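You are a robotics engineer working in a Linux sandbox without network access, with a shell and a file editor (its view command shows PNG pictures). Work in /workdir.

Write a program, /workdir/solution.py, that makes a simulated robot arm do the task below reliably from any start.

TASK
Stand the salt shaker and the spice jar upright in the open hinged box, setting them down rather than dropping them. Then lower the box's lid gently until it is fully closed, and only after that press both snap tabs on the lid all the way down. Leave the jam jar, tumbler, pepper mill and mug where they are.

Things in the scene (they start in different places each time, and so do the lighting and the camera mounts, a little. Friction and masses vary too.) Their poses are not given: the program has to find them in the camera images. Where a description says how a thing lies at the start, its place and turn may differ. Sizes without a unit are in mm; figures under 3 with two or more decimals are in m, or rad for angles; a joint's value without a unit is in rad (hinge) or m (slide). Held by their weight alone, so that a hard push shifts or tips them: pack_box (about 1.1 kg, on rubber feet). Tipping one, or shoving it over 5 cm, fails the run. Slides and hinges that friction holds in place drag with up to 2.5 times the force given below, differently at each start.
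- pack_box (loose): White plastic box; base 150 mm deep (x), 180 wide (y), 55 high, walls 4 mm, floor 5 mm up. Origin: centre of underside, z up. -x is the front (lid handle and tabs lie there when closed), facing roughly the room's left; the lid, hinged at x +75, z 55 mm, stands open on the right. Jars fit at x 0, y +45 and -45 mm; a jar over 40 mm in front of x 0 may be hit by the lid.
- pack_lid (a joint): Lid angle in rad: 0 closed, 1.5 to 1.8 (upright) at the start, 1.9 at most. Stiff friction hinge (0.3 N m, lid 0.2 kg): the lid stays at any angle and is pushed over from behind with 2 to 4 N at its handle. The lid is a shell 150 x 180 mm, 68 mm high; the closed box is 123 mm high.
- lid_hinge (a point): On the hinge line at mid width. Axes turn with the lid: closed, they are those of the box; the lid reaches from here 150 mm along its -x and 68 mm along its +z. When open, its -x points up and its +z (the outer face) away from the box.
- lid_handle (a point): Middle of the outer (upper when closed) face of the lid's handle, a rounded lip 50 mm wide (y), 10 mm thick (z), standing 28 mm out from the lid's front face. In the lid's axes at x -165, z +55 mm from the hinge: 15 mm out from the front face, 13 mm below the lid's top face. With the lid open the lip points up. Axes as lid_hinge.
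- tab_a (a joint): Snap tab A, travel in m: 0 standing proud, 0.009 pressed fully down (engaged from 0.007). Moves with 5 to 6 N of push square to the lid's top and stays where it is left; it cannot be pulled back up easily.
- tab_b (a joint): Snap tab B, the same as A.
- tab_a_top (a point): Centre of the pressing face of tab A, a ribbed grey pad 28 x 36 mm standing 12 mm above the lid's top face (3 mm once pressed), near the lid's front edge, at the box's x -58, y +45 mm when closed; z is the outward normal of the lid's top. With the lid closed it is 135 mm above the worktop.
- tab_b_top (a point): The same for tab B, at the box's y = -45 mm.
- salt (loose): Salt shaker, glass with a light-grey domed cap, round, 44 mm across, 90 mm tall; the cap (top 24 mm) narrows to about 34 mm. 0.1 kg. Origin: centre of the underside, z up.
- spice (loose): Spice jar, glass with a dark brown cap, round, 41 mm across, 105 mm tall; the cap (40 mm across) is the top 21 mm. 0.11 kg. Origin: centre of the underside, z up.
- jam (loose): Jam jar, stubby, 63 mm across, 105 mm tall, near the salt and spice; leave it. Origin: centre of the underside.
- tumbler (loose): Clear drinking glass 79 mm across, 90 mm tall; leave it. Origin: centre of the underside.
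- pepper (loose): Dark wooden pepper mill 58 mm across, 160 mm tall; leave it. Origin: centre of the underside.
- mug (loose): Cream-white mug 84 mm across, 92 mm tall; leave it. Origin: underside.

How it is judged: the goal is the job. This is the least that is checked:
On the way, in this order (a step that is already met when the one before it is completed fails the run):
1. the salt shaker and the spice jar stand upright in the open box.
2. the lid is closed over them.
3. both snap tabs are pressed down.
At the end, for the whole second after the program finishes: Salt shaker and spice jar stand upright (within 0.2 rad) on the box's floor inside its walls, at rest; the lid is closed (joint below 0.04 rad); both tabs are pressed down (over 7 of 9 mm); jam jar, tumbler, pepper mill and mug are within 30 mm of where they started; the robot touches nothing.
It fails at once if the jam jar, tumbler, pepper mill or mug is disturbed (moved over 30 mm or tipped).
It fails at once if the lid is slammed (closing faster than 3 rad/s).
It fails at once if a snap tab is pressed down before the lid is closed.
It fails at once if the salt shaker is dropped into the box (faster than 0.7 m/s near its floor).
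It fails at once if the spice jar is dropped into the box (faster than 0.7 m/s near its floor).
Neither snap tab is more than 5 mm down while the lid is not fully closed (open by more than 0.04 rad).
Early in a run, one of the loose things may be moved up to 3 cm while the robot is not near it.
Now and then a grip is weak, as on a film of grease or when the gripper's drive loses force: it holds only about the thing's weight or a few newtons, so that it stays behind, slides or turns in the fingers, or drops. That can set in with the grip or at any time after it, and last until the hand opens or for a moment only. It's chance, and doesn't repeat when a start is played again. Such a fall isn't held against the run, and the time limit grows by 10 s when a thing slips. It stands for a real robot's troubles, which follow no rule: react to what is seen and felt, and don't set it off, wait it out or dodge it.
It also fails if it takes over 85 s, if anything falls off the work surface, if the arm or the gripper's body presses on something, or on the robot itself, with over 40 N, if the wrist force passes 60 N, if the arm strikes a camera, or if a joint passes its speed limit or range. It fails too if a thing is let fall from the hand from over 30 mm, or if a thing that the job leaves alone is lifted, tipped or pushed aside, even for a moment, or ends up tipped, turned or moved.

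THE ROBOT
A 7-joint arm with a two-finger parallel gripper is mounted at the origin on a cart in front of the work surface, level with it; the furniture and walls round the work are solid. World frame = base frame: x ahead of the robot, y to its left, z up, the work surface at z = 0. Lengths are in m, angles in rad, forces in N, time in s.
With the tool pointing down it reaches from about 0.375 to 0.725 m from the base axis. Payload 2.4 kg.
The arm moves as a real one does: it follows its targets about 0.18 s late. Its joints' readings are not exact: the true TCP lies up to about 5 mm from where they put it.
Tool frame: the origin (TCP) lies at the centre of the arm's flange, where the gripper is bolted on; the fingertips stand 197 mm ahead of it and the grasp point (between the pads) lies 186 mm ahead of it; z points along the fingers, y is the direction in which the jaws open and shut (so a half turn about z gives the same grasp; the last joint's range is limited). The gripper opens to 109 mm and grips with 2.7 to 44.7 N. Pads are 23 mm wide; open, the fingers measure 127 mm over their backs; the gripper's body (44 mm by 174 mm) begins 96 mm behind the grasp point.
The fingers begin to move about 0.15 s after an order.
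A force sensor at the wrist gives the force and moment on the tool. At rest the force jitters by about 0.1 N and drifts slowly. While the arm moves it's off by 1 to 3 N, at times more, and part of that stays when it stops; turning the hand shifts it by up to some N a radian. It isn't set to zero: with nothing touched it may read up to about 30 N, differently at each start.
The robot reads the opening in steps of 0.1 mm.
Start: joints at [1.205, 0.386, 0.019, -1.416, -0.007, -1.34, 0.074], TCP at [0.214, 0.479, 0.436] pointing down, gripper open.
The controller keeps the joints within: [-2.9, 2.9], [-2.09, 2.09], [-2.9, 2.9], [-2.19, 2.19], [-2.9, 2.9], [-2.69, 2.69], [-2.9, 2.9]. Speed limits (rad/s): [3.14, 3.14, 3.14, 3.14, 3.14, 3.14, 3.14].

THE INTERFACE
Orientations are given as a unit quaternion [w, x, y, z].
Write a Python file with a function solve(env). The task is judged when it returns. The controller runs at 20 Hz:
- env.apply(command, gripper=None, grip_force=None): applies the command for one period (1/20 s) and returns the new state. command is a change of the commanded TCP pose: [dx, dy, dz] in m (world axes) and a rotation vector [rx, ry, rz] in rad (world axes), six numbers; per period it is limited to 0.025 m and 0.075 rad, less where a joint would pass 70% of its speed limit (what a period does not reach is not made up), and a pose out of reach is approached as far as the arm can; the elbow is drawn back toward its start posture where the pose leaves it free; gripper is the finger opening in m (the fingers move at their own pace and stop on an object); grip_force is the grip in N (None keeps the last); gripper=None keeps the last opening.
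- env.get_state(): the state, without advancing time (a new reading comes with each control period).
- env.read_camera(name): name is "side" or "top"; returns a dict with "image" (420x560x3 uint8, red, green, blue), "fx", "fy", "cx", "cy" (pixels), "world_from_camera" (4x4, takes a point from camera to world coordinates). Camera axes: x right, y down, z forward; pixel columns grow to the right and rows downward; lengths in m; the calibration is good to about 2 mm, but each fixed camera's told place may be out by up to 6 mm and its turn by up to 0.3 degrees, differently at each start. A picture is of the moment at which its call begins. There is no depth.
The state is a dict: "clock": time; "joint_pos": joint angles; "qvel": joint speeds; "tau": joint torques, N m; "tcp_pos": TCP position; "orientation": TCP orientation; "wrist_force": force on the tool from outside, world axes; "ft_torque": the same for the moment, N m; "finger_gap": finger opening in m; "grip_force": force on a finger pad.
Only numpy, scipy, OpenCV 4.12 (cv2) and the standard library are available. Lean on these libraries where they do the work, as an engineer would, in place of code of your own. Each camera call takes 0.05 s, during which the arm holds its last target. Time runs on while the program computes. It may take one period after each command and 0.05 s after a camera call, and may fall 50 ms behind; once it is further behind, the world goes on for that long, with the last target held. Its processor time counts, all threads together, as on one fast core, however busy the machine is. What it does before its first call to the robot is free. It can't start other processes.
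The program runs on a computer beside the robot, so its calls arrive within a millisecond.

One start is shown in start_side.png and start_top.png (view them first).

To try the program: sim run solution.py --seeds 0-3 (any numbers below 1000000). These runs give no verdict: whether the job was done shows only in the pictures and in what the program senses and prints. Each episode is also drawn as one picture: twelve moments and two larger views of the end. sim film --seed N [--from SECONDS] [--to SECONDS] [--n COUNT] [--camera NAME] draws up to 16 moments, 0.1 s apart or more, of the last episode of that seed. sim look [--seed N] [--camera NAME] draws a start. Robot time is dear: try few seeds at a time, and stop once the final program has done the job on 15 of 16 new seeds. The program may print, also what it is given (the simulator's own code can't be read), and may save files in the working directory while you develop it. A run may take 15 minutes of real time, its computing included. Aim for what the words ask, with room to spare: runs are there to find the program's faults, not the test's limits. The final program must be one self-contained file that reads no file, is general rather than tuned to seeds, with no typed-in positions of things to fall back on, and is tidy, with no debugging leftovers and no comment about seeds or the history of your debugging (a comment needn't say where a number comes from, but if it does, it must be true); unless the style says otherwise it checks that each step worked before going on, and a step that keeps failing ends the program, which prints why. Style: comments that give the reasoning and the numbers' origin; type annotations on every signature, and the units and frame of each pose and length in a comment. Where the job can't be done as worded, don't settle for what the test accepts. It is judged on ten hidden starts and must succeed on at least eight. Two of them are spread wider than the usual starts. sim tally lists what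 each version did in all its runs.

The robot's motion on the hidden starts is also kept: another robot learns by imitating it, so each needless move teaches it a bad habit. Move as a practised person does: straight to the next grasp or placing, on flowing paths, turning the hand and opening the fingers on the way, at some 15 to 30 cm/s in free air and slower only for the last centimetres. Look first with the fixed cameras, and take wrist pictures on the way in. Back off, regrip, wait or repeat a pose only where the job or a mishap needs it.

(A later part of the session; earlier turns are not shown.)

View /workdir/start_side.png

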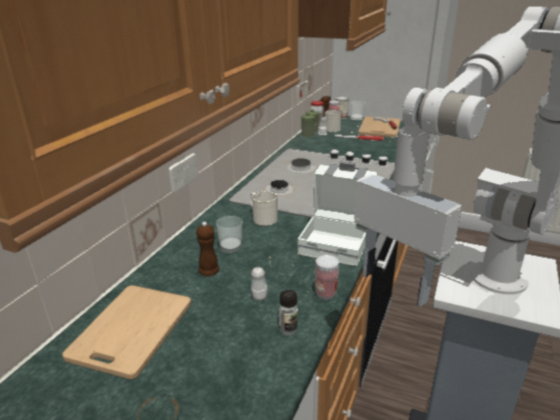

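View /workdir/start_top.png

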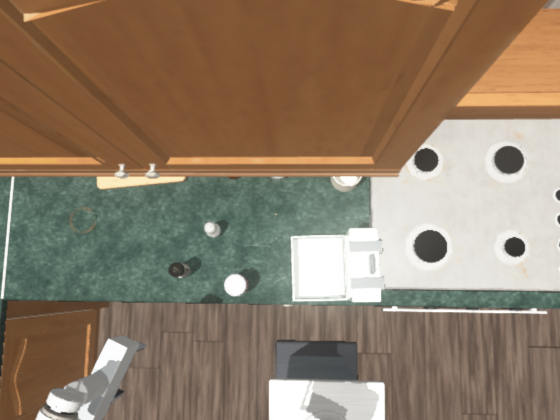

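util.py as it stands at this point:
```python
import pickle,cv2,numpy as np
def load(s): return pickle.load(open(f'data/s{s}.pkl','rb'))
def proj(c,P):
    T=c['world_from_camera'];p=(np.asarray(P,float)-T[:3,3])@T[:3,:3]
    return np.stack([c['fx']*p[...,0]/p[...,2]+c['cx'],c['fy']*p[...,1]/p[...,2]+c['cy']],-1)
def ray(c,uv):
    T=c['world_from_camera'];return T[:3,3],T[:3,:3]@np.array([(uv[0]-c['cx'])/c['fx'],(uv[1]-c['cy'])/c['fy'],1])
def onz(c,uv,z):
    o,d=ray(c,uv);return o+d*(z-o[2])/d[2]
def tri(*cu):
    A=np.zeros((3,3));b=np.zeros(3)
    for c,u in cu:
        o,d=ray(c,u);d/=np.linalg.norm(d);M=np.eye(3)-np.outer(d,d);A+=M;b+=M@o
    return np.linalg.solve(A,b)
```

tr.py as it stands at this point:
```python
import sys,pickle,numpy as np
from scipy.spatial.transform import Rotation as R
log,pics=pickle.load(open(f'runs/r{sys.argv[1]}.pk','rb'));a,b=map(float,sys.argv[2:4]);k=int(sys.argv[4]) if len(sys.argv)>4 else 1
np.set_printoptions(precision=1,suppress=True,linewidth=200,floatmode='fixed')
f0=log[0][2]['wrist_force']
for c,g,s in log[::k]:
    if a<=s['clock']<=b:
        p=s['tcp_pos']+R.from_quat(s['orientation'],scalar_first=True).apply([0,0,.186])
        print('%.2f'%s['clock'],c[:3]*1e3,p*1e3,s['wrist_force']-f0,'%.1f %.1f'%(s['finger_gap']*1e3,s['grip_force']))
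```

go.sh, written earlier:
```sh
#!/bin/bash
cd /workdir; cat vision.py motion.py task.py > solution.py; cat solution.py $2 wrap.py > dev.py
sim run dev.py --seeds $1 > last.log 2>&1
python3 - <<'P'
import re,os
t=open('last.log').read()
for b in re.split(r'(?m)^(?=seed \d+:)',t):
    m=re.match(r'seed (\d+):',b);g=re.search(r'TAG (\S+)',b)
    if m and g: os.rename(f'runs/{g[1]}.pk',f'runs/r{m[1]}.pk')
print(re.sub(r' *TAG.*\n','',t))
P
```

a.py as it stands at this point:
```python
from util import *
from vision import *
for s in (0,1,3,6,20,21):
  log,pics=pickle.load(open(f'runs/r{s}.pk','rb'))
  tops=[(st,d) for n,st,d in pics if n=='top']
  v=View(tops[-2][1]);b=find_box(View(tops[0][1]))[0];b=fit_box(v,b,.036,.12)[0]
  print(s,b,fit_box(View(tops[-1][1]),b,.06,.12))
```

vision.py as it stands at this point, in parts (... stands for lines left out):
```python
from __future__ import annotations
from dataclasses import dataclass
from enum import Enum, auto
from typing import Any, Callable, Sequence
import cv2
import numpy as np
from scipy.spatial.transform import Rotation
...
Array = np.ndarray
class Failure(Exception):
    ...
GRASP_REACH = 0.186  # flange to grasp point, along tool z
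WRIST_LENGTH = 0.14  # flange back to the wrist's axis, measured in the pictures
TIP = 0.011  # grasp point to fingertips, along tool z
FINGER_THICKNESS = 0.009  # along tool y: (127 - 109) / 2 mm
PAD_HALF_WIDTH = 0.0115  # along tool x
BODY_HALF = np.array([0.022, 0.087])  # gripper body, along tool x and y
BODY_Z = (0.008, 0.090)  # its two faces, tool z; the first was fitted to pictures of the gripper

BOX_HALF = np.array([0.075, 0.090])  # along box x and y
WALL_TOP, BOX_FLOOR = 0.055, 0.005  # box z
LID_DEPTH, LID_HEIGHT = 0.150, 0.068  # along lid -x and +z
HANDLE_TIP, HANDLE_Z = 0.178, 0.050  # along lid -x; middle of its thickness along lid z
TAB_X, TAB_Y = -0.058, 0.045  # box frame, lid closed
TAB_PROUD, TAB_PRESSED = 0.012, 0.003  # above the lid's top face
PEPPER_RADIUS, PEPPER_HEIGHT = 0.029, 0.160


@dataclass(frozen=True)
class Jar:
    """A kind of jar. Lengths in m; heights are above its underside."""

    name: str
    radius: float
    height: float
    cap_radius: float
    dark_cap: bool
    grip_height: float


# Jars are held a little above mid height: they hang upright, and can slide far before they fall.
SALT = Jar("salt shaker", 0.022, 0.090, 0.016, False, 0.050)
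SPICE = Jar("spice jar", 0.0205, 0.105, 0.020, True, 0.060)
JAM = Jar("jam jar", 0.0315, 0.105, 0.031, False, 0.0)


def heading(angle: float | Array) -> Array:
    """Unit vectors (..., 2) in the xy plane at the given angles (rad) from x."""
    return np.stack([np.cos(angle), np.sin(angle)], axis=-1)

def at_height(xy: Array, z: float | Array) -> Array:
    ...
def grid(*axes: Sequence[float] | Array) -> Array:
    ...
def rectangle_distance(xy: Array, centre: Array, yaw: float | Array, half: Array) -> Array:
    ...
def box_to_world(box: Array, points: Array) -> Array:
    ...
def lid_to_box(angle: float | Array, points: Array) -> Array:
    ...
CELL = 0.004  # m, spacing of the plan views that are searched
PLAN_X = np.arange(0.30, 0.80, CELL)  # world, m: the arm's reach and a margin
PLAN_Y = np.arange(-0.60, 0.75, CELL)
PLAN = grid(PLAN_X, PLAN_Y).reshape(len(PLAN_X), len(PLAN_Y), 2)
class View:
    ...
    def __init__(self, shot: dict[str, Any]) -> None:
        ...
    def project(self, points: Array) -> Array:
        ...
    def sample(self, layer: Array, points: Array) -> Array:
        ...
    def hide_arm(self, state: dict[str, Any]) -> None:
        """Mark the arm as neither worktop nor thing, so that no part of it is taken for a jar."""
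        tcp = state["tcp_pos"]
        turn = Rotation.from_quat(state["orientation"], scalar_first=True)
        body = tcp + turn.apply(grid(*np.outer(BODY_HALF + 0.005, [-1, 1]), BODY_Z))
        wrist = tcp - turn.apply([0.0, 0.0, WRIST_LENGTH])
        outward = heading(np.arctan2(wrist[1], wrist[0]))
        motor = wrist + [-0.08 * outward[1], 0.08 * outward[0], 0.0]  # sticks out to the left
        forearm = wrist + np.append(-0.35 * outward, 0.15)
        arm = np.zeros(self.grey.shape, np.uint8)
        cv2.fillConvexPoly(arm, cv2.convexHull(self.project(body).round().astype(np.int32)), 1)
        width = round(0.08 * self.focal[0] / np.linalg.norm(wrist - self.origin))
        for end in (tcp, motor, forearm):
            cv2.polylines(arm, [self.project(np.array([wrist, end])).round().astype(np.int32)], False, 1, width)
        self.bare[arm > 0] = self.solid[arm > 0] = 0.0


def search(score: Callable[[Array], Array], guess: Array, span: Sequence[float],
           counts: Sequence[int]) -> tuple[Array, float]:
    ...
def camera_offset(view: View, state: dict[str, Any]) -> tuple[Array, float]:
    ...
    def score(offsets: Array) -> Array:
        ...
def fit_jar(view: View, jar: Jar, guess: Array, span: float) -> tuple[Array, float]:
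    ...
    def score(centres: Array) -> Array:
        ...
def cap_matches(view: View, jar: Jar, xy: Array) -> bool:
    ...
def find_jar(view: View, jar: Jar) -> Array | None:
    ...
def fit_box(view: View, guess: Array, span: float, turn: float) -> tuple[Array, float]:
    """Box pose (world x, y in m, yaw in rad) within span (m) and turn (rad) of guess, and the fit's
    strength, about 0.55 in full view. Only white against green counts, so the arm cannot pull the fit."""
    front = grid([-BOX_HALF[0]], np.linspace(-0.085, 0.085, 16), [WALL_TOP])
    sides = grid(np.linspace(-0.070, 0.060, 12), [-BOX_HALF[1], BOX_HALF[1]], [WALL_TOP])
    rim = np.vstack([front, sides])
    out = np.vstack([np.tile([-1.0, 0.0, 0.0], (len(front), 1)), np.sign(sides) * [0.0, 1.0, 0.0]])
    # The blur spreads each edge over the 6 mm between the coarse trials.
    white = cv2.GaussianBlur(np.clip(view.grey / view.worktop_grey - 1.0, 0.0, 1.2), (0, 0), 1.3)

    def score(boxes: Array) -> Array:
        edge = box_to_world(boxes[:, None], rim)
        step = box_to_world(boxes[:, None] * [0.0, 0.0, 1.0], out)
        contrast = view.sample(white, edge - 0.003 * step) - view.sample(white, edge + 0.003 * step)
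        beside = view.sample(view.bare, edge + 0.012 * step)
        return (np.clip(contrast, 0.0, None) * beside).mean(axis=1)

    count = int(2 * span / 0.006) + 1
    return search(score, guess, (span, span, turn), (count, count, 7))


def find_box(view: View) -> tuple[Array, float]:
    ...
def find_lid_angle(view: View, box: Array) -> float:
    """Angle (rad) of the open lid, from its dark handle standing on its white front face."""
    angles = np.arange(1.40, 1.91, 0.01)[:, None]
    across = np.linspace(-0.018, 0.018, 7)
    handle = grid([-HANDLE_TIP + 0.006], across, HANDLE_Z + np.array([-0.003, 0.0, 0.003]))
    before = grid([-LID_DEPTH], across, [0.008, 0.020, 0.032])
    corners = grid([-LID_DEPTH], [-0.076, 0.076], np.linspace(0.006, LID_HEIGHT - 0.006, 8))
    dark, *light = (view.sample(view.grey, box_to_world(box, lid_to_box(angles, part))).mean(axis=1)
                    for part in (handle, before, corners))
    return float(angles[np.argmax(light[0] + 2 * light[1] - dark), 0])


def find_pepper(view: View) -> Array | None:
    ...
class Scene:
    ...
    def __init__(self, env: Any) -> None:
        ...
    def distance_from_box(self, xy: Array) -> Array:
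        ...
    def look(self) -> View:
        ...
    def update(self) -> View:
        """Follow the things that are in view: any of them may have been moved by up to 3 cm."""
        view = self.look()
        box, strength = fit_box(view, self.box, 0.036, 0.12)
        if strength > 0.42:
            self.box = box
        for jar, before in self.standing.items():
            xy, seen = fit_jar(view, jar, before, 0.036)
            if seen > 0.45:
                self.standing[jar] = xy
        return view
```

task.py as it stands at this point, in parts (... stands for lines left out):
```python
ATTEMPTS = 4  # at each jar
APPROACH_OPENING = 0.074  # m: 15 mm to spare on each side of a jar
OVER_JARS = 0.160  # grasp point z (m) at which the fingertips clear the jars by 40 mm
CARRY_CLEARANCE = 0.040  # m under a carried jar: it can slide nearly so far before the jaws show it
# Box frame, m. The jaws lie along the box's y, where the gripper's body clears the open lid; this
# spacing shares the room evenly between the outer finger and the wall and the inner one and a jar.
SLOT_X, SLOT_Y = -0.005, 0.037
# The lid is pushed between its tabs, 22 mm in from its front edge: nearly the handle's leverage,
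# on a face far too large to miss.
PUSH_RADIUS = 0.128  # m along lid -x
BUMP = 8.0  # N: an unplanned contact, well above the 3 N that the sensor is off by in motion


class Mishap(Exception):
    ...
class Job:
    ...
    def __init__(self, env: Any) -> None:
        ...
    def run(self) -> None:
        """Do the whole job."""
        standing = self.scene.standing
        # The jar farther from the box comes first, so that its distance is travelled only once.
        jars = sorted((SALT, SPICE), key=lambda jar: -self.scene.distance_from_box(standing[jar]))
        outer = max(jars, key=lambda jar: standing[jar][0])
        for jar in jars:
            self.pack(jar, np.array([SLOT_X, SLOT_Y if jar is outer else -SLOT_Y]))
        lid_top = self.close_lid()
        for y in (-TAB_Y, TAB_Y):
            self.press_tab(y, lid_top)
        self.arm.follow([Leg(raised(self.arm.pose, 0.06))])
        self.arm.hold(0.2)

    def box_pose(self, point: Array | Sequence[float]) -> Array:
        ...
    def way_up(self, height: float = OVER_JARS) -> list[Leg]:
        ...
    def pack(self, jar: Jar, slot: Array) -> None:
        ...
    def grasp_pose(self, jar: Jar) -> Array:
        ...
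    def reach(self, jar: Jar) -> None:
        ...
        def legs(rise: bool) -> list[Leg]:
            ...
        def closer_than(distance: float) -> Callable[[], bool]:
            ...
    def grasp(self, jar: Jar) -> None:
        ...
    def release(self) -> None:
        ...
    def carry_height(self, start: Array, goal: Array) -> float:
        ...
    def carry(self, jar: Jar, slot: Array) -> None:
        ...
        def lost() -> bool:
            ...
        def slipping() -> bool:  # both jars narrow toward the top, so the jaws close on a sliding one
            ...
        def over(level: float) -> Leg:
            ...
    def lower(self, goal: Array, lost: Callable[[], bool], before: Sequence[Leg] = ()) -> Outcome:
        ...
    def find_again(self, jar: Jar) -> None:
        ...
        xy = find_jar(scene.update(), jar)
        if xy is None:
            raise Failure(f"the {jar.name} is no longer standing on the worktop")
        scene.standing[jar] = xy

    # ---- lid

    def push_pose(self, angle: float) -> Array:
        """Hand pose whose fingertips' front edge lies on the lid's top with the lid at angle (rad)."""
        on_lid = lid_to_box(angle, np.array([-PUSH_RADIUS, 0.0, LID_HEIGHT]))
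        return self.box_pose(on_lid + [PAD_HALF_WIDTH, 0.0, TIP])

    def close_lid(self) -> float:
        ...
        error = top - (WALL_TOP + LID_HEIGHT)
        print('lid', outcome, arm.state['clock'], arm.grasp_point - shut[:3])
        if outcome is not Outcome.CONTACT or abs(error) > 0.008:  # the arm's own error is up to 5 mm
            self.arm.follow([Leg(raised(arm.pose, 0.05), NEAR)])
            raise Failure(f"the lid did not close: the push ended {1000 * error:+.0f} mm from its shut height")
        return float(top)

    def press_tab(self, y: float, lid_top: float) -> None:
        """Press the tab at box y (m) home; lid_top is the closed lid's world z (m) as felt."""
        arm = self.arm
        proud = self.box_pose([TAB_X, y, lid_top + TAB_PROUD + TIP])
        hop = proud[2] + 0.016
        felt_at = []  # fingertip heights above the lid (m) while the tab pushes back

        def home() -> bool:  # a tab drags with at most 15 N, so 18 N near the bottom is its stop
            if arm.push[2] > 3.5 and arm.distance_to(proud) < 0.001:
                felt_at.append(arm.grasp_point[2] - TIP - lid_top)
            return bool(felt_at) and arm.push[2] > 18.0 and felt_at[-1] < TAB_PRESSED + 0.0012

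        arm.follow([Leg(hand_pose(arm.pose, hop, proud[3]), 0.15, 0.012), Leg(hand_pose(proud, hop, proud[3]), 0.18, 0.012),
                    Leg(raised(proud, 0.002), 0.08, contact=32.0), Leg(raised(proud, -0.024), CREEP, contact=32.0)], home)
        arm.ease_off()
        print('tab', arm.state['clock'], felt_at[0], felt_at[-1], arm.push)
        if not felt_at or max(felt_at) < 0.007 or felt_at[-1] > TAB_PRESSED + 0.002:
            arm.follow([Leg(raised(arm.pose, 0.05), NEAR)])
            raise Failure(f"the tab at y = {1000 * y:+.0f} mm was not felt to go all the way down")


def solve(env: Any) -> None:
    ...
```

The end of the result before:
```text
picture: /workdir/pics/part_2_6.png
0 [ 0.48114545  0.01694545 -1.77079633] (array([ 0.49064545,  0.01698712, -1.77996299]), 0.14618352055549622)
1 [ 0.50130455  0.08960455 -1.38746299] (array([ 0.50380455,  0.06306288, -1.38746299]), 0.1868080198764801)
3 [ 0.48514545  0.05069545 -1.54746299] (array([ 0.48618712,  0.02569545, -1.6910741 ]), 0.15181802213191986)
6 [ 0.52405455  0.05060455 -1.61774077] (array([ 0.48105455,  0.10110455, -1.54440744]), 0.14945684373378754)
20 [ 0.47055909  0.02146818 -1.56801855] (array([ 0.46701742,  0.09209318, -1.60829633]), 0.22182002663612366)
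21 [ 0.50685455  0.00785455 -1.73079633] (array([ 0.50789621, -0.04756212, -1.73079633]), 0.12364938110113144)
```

```bash
cd /workdir; cat > endv.py <<'E'
from util import *
from vision import *
import sys
ims=[]
for s in sys.argv[1:]:
  log,pics=pickle.load(open(f'runs/r{s}.pk','rb'))
  tops=[(st,d) for n,st,d in pics if n=='top']
  b=find_box(View(tops[0][1]))[0]
  for st,d in tops[1:-1]:
    n,sc=fit_box(View(d),b,.036,.12)
    if sc>.45:b=n
  v=View(tops[-1][1]);K=5
  im=cv2.resize(tops[-1][1]['image'][:,:,::-1],None,fx=K,fy=K,interpolation=cv2.INTER_CUBIC)
  cv2.polylines(im,[((v.project(box_to_world(b,np.array([[-.075,-.09,.123],[-.075,.09,.123],[.075,.09,.123],[.075,-.09,.123]])))+.5)*K).astype(np.int32)],True,(0,0,255),1)
  c=v.project(np.append(b[:2],.1)).astype(int)
  im=im[(c[1]-48)*K:(c[1]+48)*K,(c[0]-48)*K:(c[0]+48)*K].copy();cv2.putText(im,s,(5,25),0,.9,(0,255,255),2);ims.append(im)
while len(ims)%4: ims.append(ims[0]*0)
cv2.imwrite('z.png',np.vstack([np.hstack(ims[i:i+4]) for i in range(0,len(ims),4)]))
E
python3 endv.py 0 1 2 3 6 20 21; python3 tr.py 0 20.6 22.4 2;echo; python3 tr.py 3 15.2 17 2; echo; python3 tr.py 1 13.6 15.4 2; echo; python3 tr.py 21 15 16.7 2
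```

View /workdir/z.png

```text
20.62 [0.6 3.0 1.8] [ 442.6 -155.1  184.7] [-0.9 -3.4 -3.1] 0.5 1.6
20.72 [1.1 5.5 2.9] [ 442.1 -151.2  188.6] [-2.0 -4.1 -3.3] 0.5 1.6
20.82 [1.3 6.4 2.6] [ 443.9 -142.4  193.5] [-3.0 -3.9 -2.0] 0.5 1.8
20.92 [1.3 6.6 2.0] [ 446.2 -131.0  199.0] [-3.6 -4.7 -1.7] 0.5 2.2
21.02 [1.3 6.7 1.3] [ 448.8 -118.1  204.2] [-3.1 -3.9  0.5] 0.5 2.2
21.12 [1.4 6.8 0.6] [ 451.4 -104.9  208.1] [-2.2 -3.5  0.9] 0.5 2.2
21.22 [ 1.4  6.9 -0.1] [454.1 -91.4 210.7] [-2.0 -4.3  2.5] 0.5 2.2
21.32 [ 1.4  6.8 -0.7] [456.8 -77.5 212.1] [-3.8 -2.7  2.2] 0.5 2.2
21.42 [ 1.3  6.7 -1.4] [459.6 -63.5 212.1] [-3.1 -2.0  2.7] 0.5 2.0
21.52 [ 1.3  6.6 -2.0] [462.6 -49.6 211.8] [-3.9 -3.0 -0.3] 0.5 1.2
21.62 [ 1.3  6.3 -2.7] [465.8 -36.1 210.0] [-3.6 -2.0  0.1] 0.5 1.2
21.72 [ 1.2  6.1 -3.3] [468.5 -22.8 206.0] [-4.2 -2.1  1.7] 0.5 1.4
21.82 [ 1.1  5.7 -3.9] [471.3  -8.7 199.9] [-3.6 -0.5  3.6] 0.5 1.8
21.92 [ 1.1  5.3 -4.4] [474.2   5.9 192.1] [-4.1 -0.3  3.6] 0.5 1.3
22.02 [ 1.0  4.9 -4.9] [476.5  17.8 183.7] [-3.9  0.7  3.4] 0.5 1.6
22.12 [ 0.8  4.2 -5.1] [478.6  28.7 174.5] [-3.2  0.3  2.6] 0.5 1.2
22.22 [ 0.4  2.1 -3.0] [480.4  37.8 164.8] [-3.7  2.1  4.0] 0.5 1.8
22.32 [ 0.3  1.4 -2.1] [481.9  44.1 156.4] [-2.9  3.7  4.5] 0.5 1.8

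15.24 [-0.2  5.8  3.5] [ 489.6 -121.1  182.7] [-1.9 -1.5 -2.9] 0.5 1.2
15.34 [-0.2  6.3  3.1] [ 488.0 -118.0  187.4] [ 0.2 -4.3 -3.6] 0.5 1.9
15.44 [-0.2  6.5  2.5] [ 486.6 -109.5  194.0] [-1.2 -7.6  0.3] 0.5 3.4
15.54 [-0.2  6.8  1.8] [486.2 -97.5 199.8] [-0.0 -6.6  0.2] 0.5 3.2
15.64 [-0.2  6.9  1.2] [486.0 -85.1 204.6] [ 0.2 -6.6  0.8] 0.5 3.4
15.74 [-0.2  7.0  0.5] [485.8 -71.3 208.5] [-0.6 -6.2 -0.4] 0.5 3.0
15.84 [-0.2  7.0 -0.2] [485.5 -57.2 211.3] [-1.4 -5.8 -0.7] 0.5 2.8
15.94 [-0.2  6.9 -0.9] [485.2 -42.9 212.2] [-0.8 -5.8 -0.6] 0.5 2.5
16.04 [-0.2  6.8 -1.5] [484.8 -28.7 211.8] [-2.0 -5.9 -0.9] 0.5 2.3
16.14 [-0.2  6.7 -2.2] [484.5 -14.7 210.5] [-2.4 -4.9  3.8] 0.5 3.1
16.24 [-0.2  6.4 -2.8] [484.3  -0.1 208.1] [-2.2 -4.0  7.5] 0.5 3.6
16.34 [-0.2  6.1 -3.4] [483.9  14.0 204.7] [-2.4 -4.0  4.0] 0.5 2.9
16.44 [-0.2  5.7 -4.0] [483.6  27.5 199.7] [-3.4 -2.2  6.0] 0.5 3.1
16.54 [-0.2  5.3 -4.5] [483.3  41.0 193.1] [-3.5 -1.5  7.2] 0.5 3.3
16.64 [-0.1  4.9 -5.0] [482.9  54.4 184.9] [-3.7 -1.3  6.1] 0.5 2.8
16.74 [-0.1  3.8 -4.7] [482.6  66.6 175.4] [-2.3 -1.9  4.3] 0.5 2.4
16.84 [-0.1  2.0 -2.8] [482.2  77.1 165.4] [-1.3  0.7  3.3] 0.5 2.3
16.94 [-0.0  1.2 -1.9] [482.0  84.8 156.8] [-2.5  0.8  3.8] 0.5 2.1

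13.66 [-0.6  3.0  1.7] [535.8 -82.4 187.9] [ 2.5 -0.1 -1.2] 0.5 0.7
13.76 [-1.0  5.6  2.7] [534.7 -77.9 191.7] [ 4.1  0.0 -2.6] 0.5 1.4
13.86 [-1.2  6.5  2.4] [532.9 -69.7 196.3] [ 4.3  0.1 -3.7] 0.5 1.5
13.96 [-1.2  6.7  1.7] [530.8 -58.3 201.5] [ 3.3 -0.0 -0.7] 0.5 1.9
14.06 [-1.3  6.8  1.1] [528.5 -45.1 206.2] [ 3.4 -1.5  0.3] 0.5 2.1
14.16 [-1.3  6.9  0.4] [526.0 -31.1 209.6] [ 3.4 -0.6  2.7] 0.5 2.2
14.26 [-1.3  6.9 -0.3] [523.4 -16.8 211.6] [ 2.2 -1.7  3.9] 0.5 2.3
14.36 [-1.3  6.8 -1.0] [520.8  -2.4 212.2] [ 2.2 -0.4  3.7] 0.5 2.2
14.46 [-1.2  6.7 -1.6] [518.2  11.9 211.3] [2.3 1.5 3.2] 0.5 2.2
14.56 [-1.2  6.5 -2.3] [515.6  25.8 209.2] [2.3 1.6 3.5] 0.5 2.1
14.66 [-1.2  6.3 -2.9] [513.1  39.4 205.7] [3.1 1.1 4.1] 0.5 2.0
14.76 [-1.1  6.0 -3.5] [510.7  52.4 201.1] [3.5 1.5 1.7] 0.5 1.4
14.86 [-1.0  5.6 -4.1] [508.5  63.6 196.1] [3.6 0.2 2.0] 0.5 1.1
14.96 [-1.0  5.2 -4.6] [506.3  75.4 189.1] [2.8 0.2 0.8] 0.5 1.0
15.06 [-0.9  4.7 -5.1] [504.2  87.1 180.7] [3.2 1.9 1.9] 0.5 1.0
15.16 [-0.6  3.4 -4.3] [502.1  98.2 170.9] [2.8 1.0 0.9] 0.5 0.8
15.26 [-0.3  1.9 -2.7] [500.2 108.0 161.2] [2.8 2.4 0.5] 0.5 0.7
15.36 [-0.2  1.1 -1.8] [499.0 113.9 153.6] [3.1 1.4 1.1] 0.5 0.7

15.07 [0.5 3.1 1.6] [ 475.4 -158.4  192.4] [-0.2 -0.1 -0.3] 0.5 0.0
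15.17 [0.6 4.0 1.8] [ 476.0 -152.0  194.4] [-0.8  0.5  0.1] 0.5 0.0
15.27 [1.1 6.5 2.3] [ 476.0 -148.9  197.3] [ 1.2 -2.9 -3.8] 0.5 1.6
15.37 [1.1 6.7 1.6] [ 476.7 -142.0  201.9] [-0.1 -5.3 -1.3] 0.5 2.6
15.47 [1.1 6.8 0.9] [ 478.8 -129.5  205.7] [ 0.3 -5.0 -1.1] 0.5 2.3
15.57 [1.1 6.9 0.3] [ 481.0 -116.2  208.7] [-0.2 -5.0 -0.2] 0.5 2.5
15.67 [ 1.1  6.9 -0.4] [ 483.4 -102.3  211.1] [ 0.4 -4.5  2.4] 0.5 2.7
15.77 [ 1.1  6.8 -1.1] [485.7 -88.3 212.2] [ 0.6 -3.7  3.7] 0.5 2.6
15.87 [ 1.1  6.7 -1.7] [488.1 -74.1 212.0] [-0.6 -2.8  2.3] 0.5 2.1
15.97 [ 1.0  6.5 -2.4] [490.5 -59.7 210.3] [-1.7 -2.9 -0.4] 0.5 1.7
16.07 [ 1.0  6.2 -3.0] [493.0 -44.7 206.9] [-2.4 -3.2  1.3] 0.5 1.8
16.17 [ 1.0  5.9 -3.6] [495.4 -30.1 201.7] [-1.7 -1.6  2.5] 0.5 2.0
16.27 [ 0.9  5.5 -4.2] [497.7 -16.4 195.2] [-1.5 -1.1  2.6] 0.5 2.2
16.37 [ 0.8  5.1 -4.7] [499.8  -3.6 187.5] [-0.6 -0.8  4.0] 0.5 2.1
16.47 [ 0.8  4.7 -5.2] [501.8   8.7 178.5] [-1.3 -1.8  3.1] 0.5 1.6
16.57 [ 0.5  3.0 -4.0] [503.4  19.0 168.9] [-1.3 -1.2  2.9] 0.5 1.7
16.67 [ 0.3  1.7 -2.5] [504.7  27.4 159.6] [-0.0  0.4  3.7] 0.5 1.8
```

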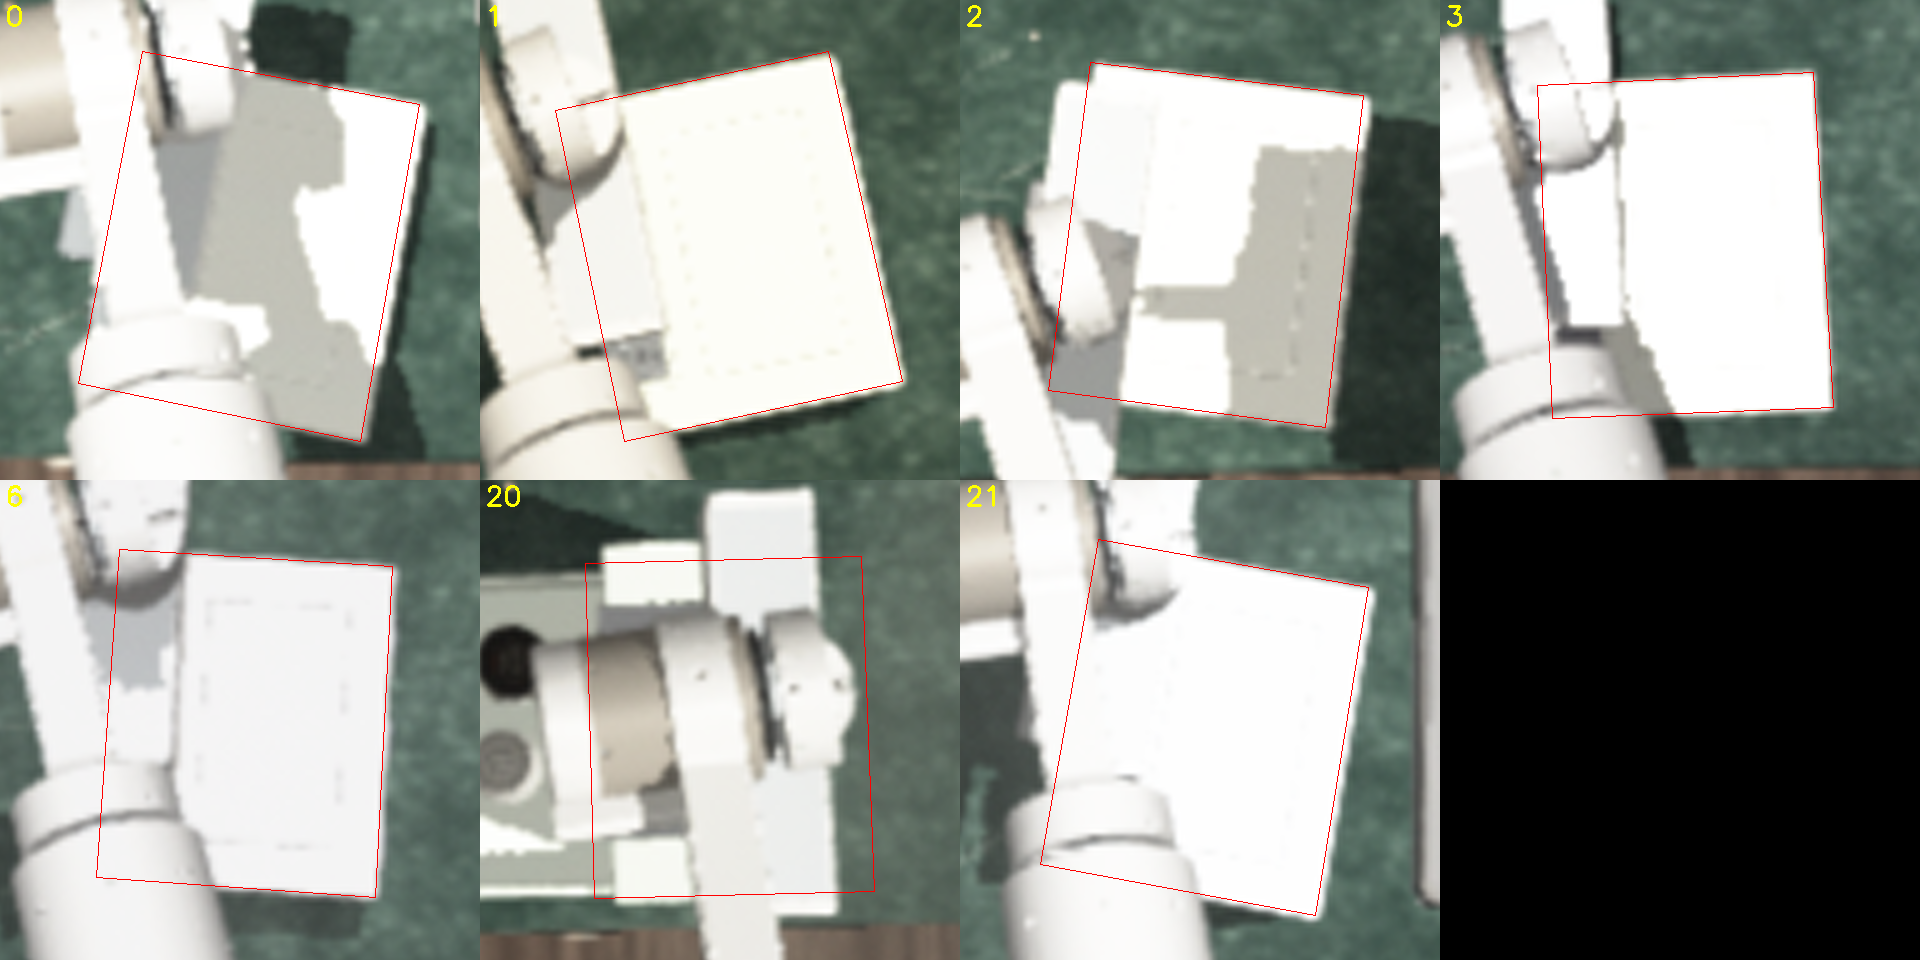

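```bash
cd /workdir; cat > fr.py <<'E'

def solve(env):
    j=Job(env);a=j.arm;sc=j.scene
    P=j.box_pose
    a.follow([Leg(P([-.04,0,.2]),.4,.03,0.),Leg(P([-.045,0,.12]),.25)]);sc.update()
    a.follow([Leg(P([-.045,0,.05]),.2)]);a.hold(.4)
    z=np.mean(a.forces[-4:],0);n=len(a.forces)
    a.follow([Leg(P([-.080,0,.05]),.02)]);a.hold(.1)
    f=np.array(a.forces[n:])-z
    print('slide',(f[-12:,:2]@heading(sc.box[2])).round(1), f[-8:,2].mean().round(1))
E
cat solution.py fr.py > dev.py; sim run dev.py --seeds 20,3,4,5,7,8,9,10,11,12,13,14 | grep -E "seed.*s\)|slide|Err"
```

```text
    slide [4.5 3.9 3.7 3.7 4.4 3.8 3.9 4.2 3.7 4.1 4.1 4.1] -2.0
    slide [4.4 4.1 4.5 4.5 4.5 5.  4.7 4.5 4.5 4.2 4.  4.1] -2.2
    slide [5.9 5.5 5.3 5.5 5.5 5.7 5.9 5.8 5.5 5.6 5.7 5.6] -1.0
    slide [3.2 3.3 2.9 2.7 3.3 3.4 3.4 3.4 3.3 3.  3.3 3.6] -3.8
    slide [3.9 3.7 4.4 4.  3.9 4.  3.6 4.1 4.  3.7 3.9 3.7] -1.9
    slide [3.4 3.4 3.6 3.5 3.8 3.8 3.8 4.3 3.7 3.4 3.8 3.8] -2.3
    slide [3.2 3.5 3.8 3.5 3.3 3.5 3.5 3.7 3.8 3.6 3.4 3.6] -3.3
    slide [5.  4.9 6.1 5.2 5.2 4.8 5.2 5.3 5.1 4.9 4.4 4.3] -2.0
    slide [5.9 6.3 6.1 6.3 5.7 5.6 5.7 5.8 5.8 5.7 5.8 5.5] -0.6
    slide [-0.1  0.3  1.5  1.6  2.1  3.1  3.9  4.1  6.9  6.6  5.8  5.3] 1.3
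    slide [5.3 5.2 4.6 4.8 4.4 4.9 5.1 4.1 4.3 4.3 4.2 4.4] -1.5
    slide [3.7 3.7 3.7 4.  3.8 3.7 4.  4.1 4.1 3.8 3.9 3.9] -4.3
```

```bash
cd /workdir; cat > a.py <<'E'
from util import *
from vision import *
np.set_printoptions(precision=4,suppress=True,linewidth=200)
for s in (0,1,3,6,20,21):
  log,pics=pickle.load(open(f'runs/r{s}.pk','rb'))
  print(s,'offsets',[(round(st['clock'],1),tuple((camera_offset(View(d),st)[0]*1e3).round().astype(int).tolist()),round(camera_offset(View(d),st)[1],1)) for n,st,d in pics if n=='top'][:-1])
  print('  first touch gap',[round(b[2]['finger_gap']*1e3,1) for a,b in zip(log,log[1:]) if a[2]['grip_force']==0 and b[2]['grip_force']>0 and b[2]['finger_gap']>.01])
log,pics=pickle.load(open('runs/r1.pk','rb'))
ims=[]
for n,st,d in pics[2:]:
  if n!='top':continue
  v=View(d);v.hide_arm(st);print(st['clock'],fit_jar(v,SALT,np.array([.4155,.205]),.036))
  ims.append(np.vstack([cv2.resize(a[190:330,170:330],None,fx=2,fy=2,interpolation=cv2.INTER_CUBIC) for a in (d['image'][:,:,::-1],(np.dstack([v.solid,v.bare,v.solid])*255).astype(np.uint8))]))
cv2.imwrite('z.png',np.hstack(ims[:6]))
E
python3 a.py;sim film --seed 1 --from 7.9 --to 9.0 --n 6 --camera side
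```

View /workdir/z.png

```text
0 offsets [(0.0, (4, 5), 5.0), (0.8, (5, 5), 5.1), (1.2, (6, 5), 5.3), (2.4, (8, 4), 5.2), (7.8, (6, 1), 5.2), (8.2, (6, 1), 5.5), (9.3, (8, 2), 5.6), (12.7, (4, 5), 4.9), (13.4, (4, 4), 5.5), (13.8, (6, 3), 5.7), (14.9, (7, 2), 5.6)]
  first touch gap [36.5, 40.5, 43.6]
1 offsets [(0.0, (-4, 9), 5.5), (1.5, (-2, 8), 7.2), (1.9, (-3, 8), 6.7), (3.0, (-1, 8), 5.7), (7.0, (-4, 6), 6.2), (8.2, (-2, 8), 6.8)]
  first touch gap [40.5, 58.1]
3 offsets [(0.0, (-1, -1), 4.7), (1.0, (0, 0), 5.0), (1.4, (2, -1), 6.0), (2.5, (3, -2), 5.7), (7.7, (2, -3), 6.9), (8.1, (3, -3), 6.3), (9.2, (4, -2), 5.3)]
  first touch gap [43.6, 37.0]
6 offsets [(0.0, (-2, 1), 6.4), (1.1, (0, 1), 6.4), (1.5, (0, 2), 6.5), (2.6, (2, 1), 5.9), (7.6, (3, 0), 4.6), (8.0, (2, -1), 5.2), (9.2, (2, 0), 5.8)]
  first touch gap [43.6, 43.6]
20 offsets [(0.0, (-4, -2), 4.9), (1.0, (-3, -2), 5.7), (1.4, (-1, -2), 6.3), (2.6, (0, -3), 5.6), (7.7, (-1, -6), 6.9), (8.0, (0, -6), 5.9), (9.1, (-2, -4), 4.6)]
  first touch gap [37.0, 40.5, 55.2]
21 offsets [(0.0, (2, 10), 5.0), (0.8, (2, 10), 5.9), (1.2, (5, 9), 5.9), (2.3, (8, 8), 5.7), (7.3, (7, 6), 4.4), (7.7, (7, 6), 5.2), (8.8, (9, 8), 5.2)]
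  first touch gap [43.6, 37.0]
1.5083 (array([0.4161, 0.2056]), 0.978497326374054)
1.9083 (array([0.4161, 0.2056]), 0.9782110452651978)
3.0083 (array([0.417 , 0.2044]), 0.483823299407959)
7.0083 (array([0.4068, 0.1897]), 0.3003648519515991)
8.1583 (array([0.4014, 0.1626]), 0.03620084375143051)
20.4583 (array([0.4074, 0.2158]), 0.35158947110176086)
picture: /workdir/pics/part_3_1.png
```

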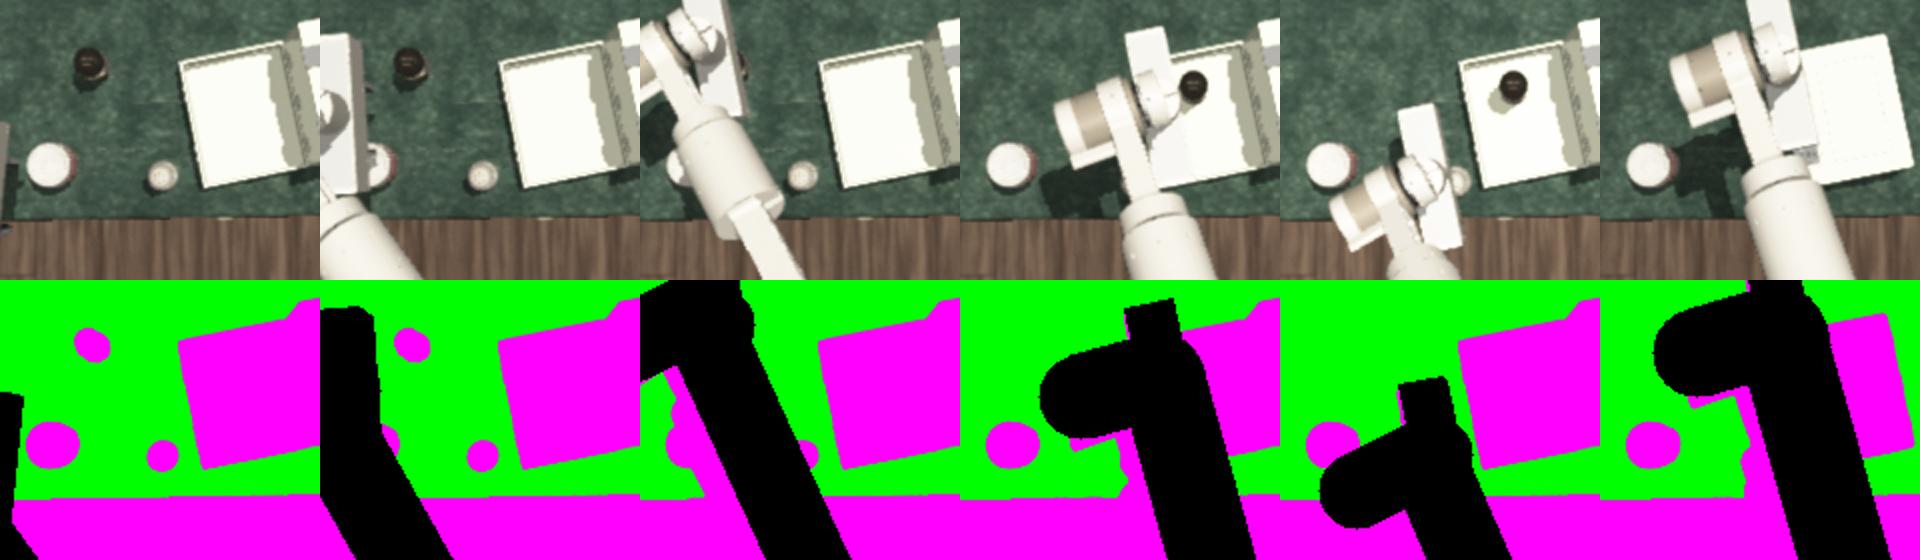

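```bash
cd /workdir; python3 - <<'E'
s=open('vision.py').read()
s=s.replace("HANDLE_TIP, HANDLE_Z = 0.178, 0.050  # along lid -x; middle of its thickness along lid z","HANDLE_TIP, HANDLE_FACE = 0.178, 0.055  # along lid -x; its outer face along lid z")
s=s.replace("HANDLE_Z + np.array([-0.003, 0.0, 0.003])","HANDLE_FACE - np.array([0.002, 0.005, 0.008])")
s=s.replace("    grip_height: float\n","    grip_height: float\n    grip_width: float  # the jaws' opening on it at that height, as measured\n")
s=s.replace("False, 0.050)","False, 0.050, 0.0367)").replace("True, 0.060)","True, 0.060, 0.0405)").replace("False, 0.0)","False, 0.0, 0.0)")
a=s.index("        motor = wrist");b=s.index("        self.bare[arm > 0]")
s=s[:a]+'''        left = np.array([-outward[1], outward[0], 0.0])
        arm = np.zeros(self.grey.shape, np.uint8)
        cv2.fillConvexPoly(arm, cv2.convexHull(self.project(body).round().astype(np.int32)), 1)
        # Hand's neck, wrist motor and forearm as thick lines; sizes (m) read off the pictures.
        for start, end, width in ((tcp, wrist, 0.065), (wrist, wrist + 0.08 * left, 0.075),
                                  (wrist + 0.02 * left, wrist + np.append(-0.35 * outward, 0.20), 0.090)):
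            line = self.project(np.array([start, end])).round().astype(np.int32)
            cv2.polylines(arm, [line], False, 1, round(width * self.focal[0] / (self.origin[2] - end[2])))
'''+s[b:]
s=s.replace("    def score(boxes: Array) -> Array:\n        edge = box_to","    def evidence(boxes: Array) -> Array:\n        edge = box_to")
s=s.replace("return (np.clip(contrast, 0.0, None) * beside).mean(axis=1)","return np.clip(contrast, 0.0, None) * beside")
s=s.replace('''    return search(score, guess, (span, span, turn), (count, count, 7))''','''    box, _ = search(lambda boxes: evidence(boxes).mean(axis=1), guess, (span, span, turn), (count, count, 7))
    # The front fixes one direction and the sides the other, so both must be in view.
    return box, float(min(part.mean() for part in np.split(evidence(box[None])[0], [len(front)])))''')
s=s.replace("if strength > 0.42:","if strength > 0.25:")
open('vision.py','w').write(s)

s=open('task.py').read()
a=s.index("# The lid is pushed between");b=s.index("BUMP =")
s=s[:a]+s[b:]
s=s.replace('''        # The jar farther from the box comes first, so that its distance is travelled only once.
        jars = sorted((SALT, SPICE), key=lambda jar: -self''','''        # The jar nearer to the box comes first: with the hand at the box, the wrist would hide it.
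        jars = sorted((SALT, SPICE), key=lambda jar: self''')
a=s.index("    def push_pose");b=s.index("    def press_tab")
s=s[:a]+'''    def push_pose(self, angle: float, back_off: float = 0.0) -> Array:
        """Hand pose with the shut fingertips on the handle, or back_off (m) behind it, for a lid angle (rad).

        The box slides at 5.5 N or so (measured) and the hinge may take 0.75 N m, so the push needs
        the handle's full leverage. While the lid is steep, the fingertips' front edge bears 10 mm
        below the handle's tip; later their flat end rides on the tip, clear of the lid's edge.
        """
        flat = np.interp(angle, [0.6, 1.05], [1.0, 0.0])
        on_handle = np.array([-HANDLE_TIP + 0.010 * (1 - flat), 0.0, HANDLE_FACE + back_off])
        return self.box_pose(lid_to_box(angle, on_handle) + [PAD_HALF_WIDTH - 0.006 * flat, 0.0, TIP])

    def close_lid(self) -> float:
        """Go over the lid and push it shut along its arc. Returns its top's world z (m) as felt."""
        arm, start = self.arm, self.scene.lid_angle
        behind, shut = self.push_pose(start, 0.024), self.push_pose(0.0)
        over = WALL_TOP + HANDLE_TIP + 0.022 + TIP  # the fingertips clear the handle by 22 mm
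        legs = self.way_up() + [Leg(self.box_pose([0.035, 0.0, over]), FAST, 0.04, opening=0.0),
                                Leg(hand_pose(behind, over, behind[3]), FAST, 0.025),
                                Leg(behind, 0.15, 0.010)]
        # 0.18 m/s turns the lid at 1 rad/s. It is met at about half of that and lands at 0.15 rad/s.
        for angle in np.linspace(start, 0.05, 24):
            speed = 0.10 if angle == start else np.interp(angle, [0.05, 0.35], [0.05, 0.18])
            legs.append(Leg(self.push_pose(angle), speed, 0.005, contact=14.0))
        # The hinge's drag is steady, so a further 5 N is the lid's stop; more could rock the box.
        legs += [Leg(shut, CREEP, contact=14.0), Leg(raised(shut, -0.016), CREEP, contact=5.0)]
        outcome = arm.follow(legs)
        top = arm.grasp_point[2] - TIP + LID_HEIGHT - HANDLE_FACE
        arm.ease_off()
        error = top - (WALL_TOP + LID_HEIGHT)
        print('lid', outcome, arm.state['clock'], arm.grasp_point - shut[:3])
        if outcome is not Outcome.CONTACT or abs(error) > 0.008:  # the arm's own error is up to 5 mm
            self.arm.follow([Leg(raised(arm.pose, 0.05), NEAR)])
            raise Failure(f"the lid did not close: the push ended {1000 * error:+.0f} mm from its shut height")
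        return float(top)

'''+s[b:]
a=s.index("        felt_at = []");b=s.index("def solve")
s=s[:a]+'''        felt_at: list[float] = []  # hand heights (world z, m) while the tab pushes back

        def home() -> bool:  # a tab drags with at most 15 N, so 18 N near the bottom is its stop
            if arm.push[2] > 3.5 and arm.distance_to(proud) < 0.001 and arm.pose[2] < proud[2] + 0.002:
                felt_at.append(arm.grasp_point[2])
            return bool(felt_at) and arm.push[2] > 18.0 and felt_at[0] - felt_at[-1] > 0.007

        outcome = arm.follow([Leg(hand_pose(arm.pose, hop, proud[3]), 0.18, 0.012),
                              Leg(hand_pose(proud, hop, proud[3]), 0.18, 0.012),
                              Leg(raised(proud, 0.002), 0.08, contact=32.0),
                              Leg(raised(proud, -0.024), CREEP, contact=32.0)], home)
        arm.ease_off()
        print('tab', arm.state['clock'], felt_at[0]-proud[2], felt_at[0]-felt_at[-1], arm.push)
        if outcome is not Outcome.INTERRUPTED:
            arm.follow([Leg(raised(arm.pose, 0.05), NEAR)])
            raise Failure(f"the tab at y = {1000 * y:+.0f} mm was not felt to go all the way down")


'''+s[b:]
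open('task.py','w').write(s)
E
./go.sh 20,3,1 dbg.py; python3 endv.py 20 3 1
```

View /workdir/z.png

```text
seed 20: ran (23.15 s, 0.2 s of it while the program computed)
  peaks (forces smoothed over 0.04 s; joint_speed as a share of its limit): {'wrist_N': 31.01, 'joint_speed': 0.24}
  printed:
    set Outcome.CONTACT 6.0 0.0405 0.0405 [ 0.0014 -0.0001 -0.0002]
    moved 7.8 {'box': array([-19.,  -9.,  -7.])}
    moved 8.95 {'salt': array([-2., -6.])}
    set Outcome.CONTACT 12.65 0.037 0.03675 [ 0.0014  0.0002 -0.0002]
    lid Outcome.CONTACT 17.4 [ 0.0014  0.0018 -0.0023]
    tab 19.1 0.00022904125166112177 0.009293593169926645 [-7.4616  0.0166 31.5532]
    tab 20.95 -0.00011538590566442797 0.009333902646159076 [-5.6606 -0.2716 27.2218]
    Done: both jars packed, lid closed, both tabs pressed.
seed 3: ran (23.61 s, 0.21 s of it while the program computed)
  peaks (forces smoothed over 0.04 s; joint_speed as a share of its limit): {'wrist_N': 28.53, 'joint_speed': 0.25}
  printed:
    set Outcome.CONTACT 6.0583 0.037 0.03675 [ 0.0014 -0.0003 -0.0002]
    moved 7.66 {'spic': array([-3.,  6.])}
    moved 9.11 {'spic': array([ 1., -5.])}
    set Outcome.CONTACT 12.8583 0.040375 0.040375 [ 0.0014  0.0002 -0.    ]
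    lid Outcome.CONTACT 17.8583 [ 0.0013  0.0017 -0.0023]
    tab 19.5583 0.0002557497425833555 0.00928768193610327 [-7.0397 -1.4955 28.9119]
    tab 21.4083 -0.00014307682071884598 0.00929616938988198 [-4.7024 -0.336  26.9564]
    Done: both jars packed, lid closed, both tabs pressed.
seed 1: ran (21.56 s, 0.21 s of it while the program computed)
  peaks (forces smoothed over 0.04 s; joint_speed as a share of its limit): {'wrist_N': 28.03, 'joint_speed': 0.4}
  printed:
    set Outcome.CONTACT 5.4083 0.037375 0.037375 [ 0.0013  0.0005 -0.0009]
    set Outcome.CONTACT 10.9083 0.0405 0.0405 [ 0.0013  0.0003 -0.0003]
    lid Outcome.CONTACT 15.8083 [ 0.0017  0.0004 -0.0023]
    tab 17.5083 0.00025516936618130703 0.009348636030888674 [-7.4885  0.5503 28.5385]
    tab 19.3583 -0.00025323009006372743 0.009287817951601052 [-5.0839 -1.4722 25.5978]
    Done: both jars packed, lid closed, both tabs pressed.
seed 1 drawn, picture: /workdir/pics/film_50_1.png
seed 3 drawn, picture: /workdir/pics/film_50_3.png
seed 20 drawn, picture: /workdir/pics/film_50_20.png
3 run
```

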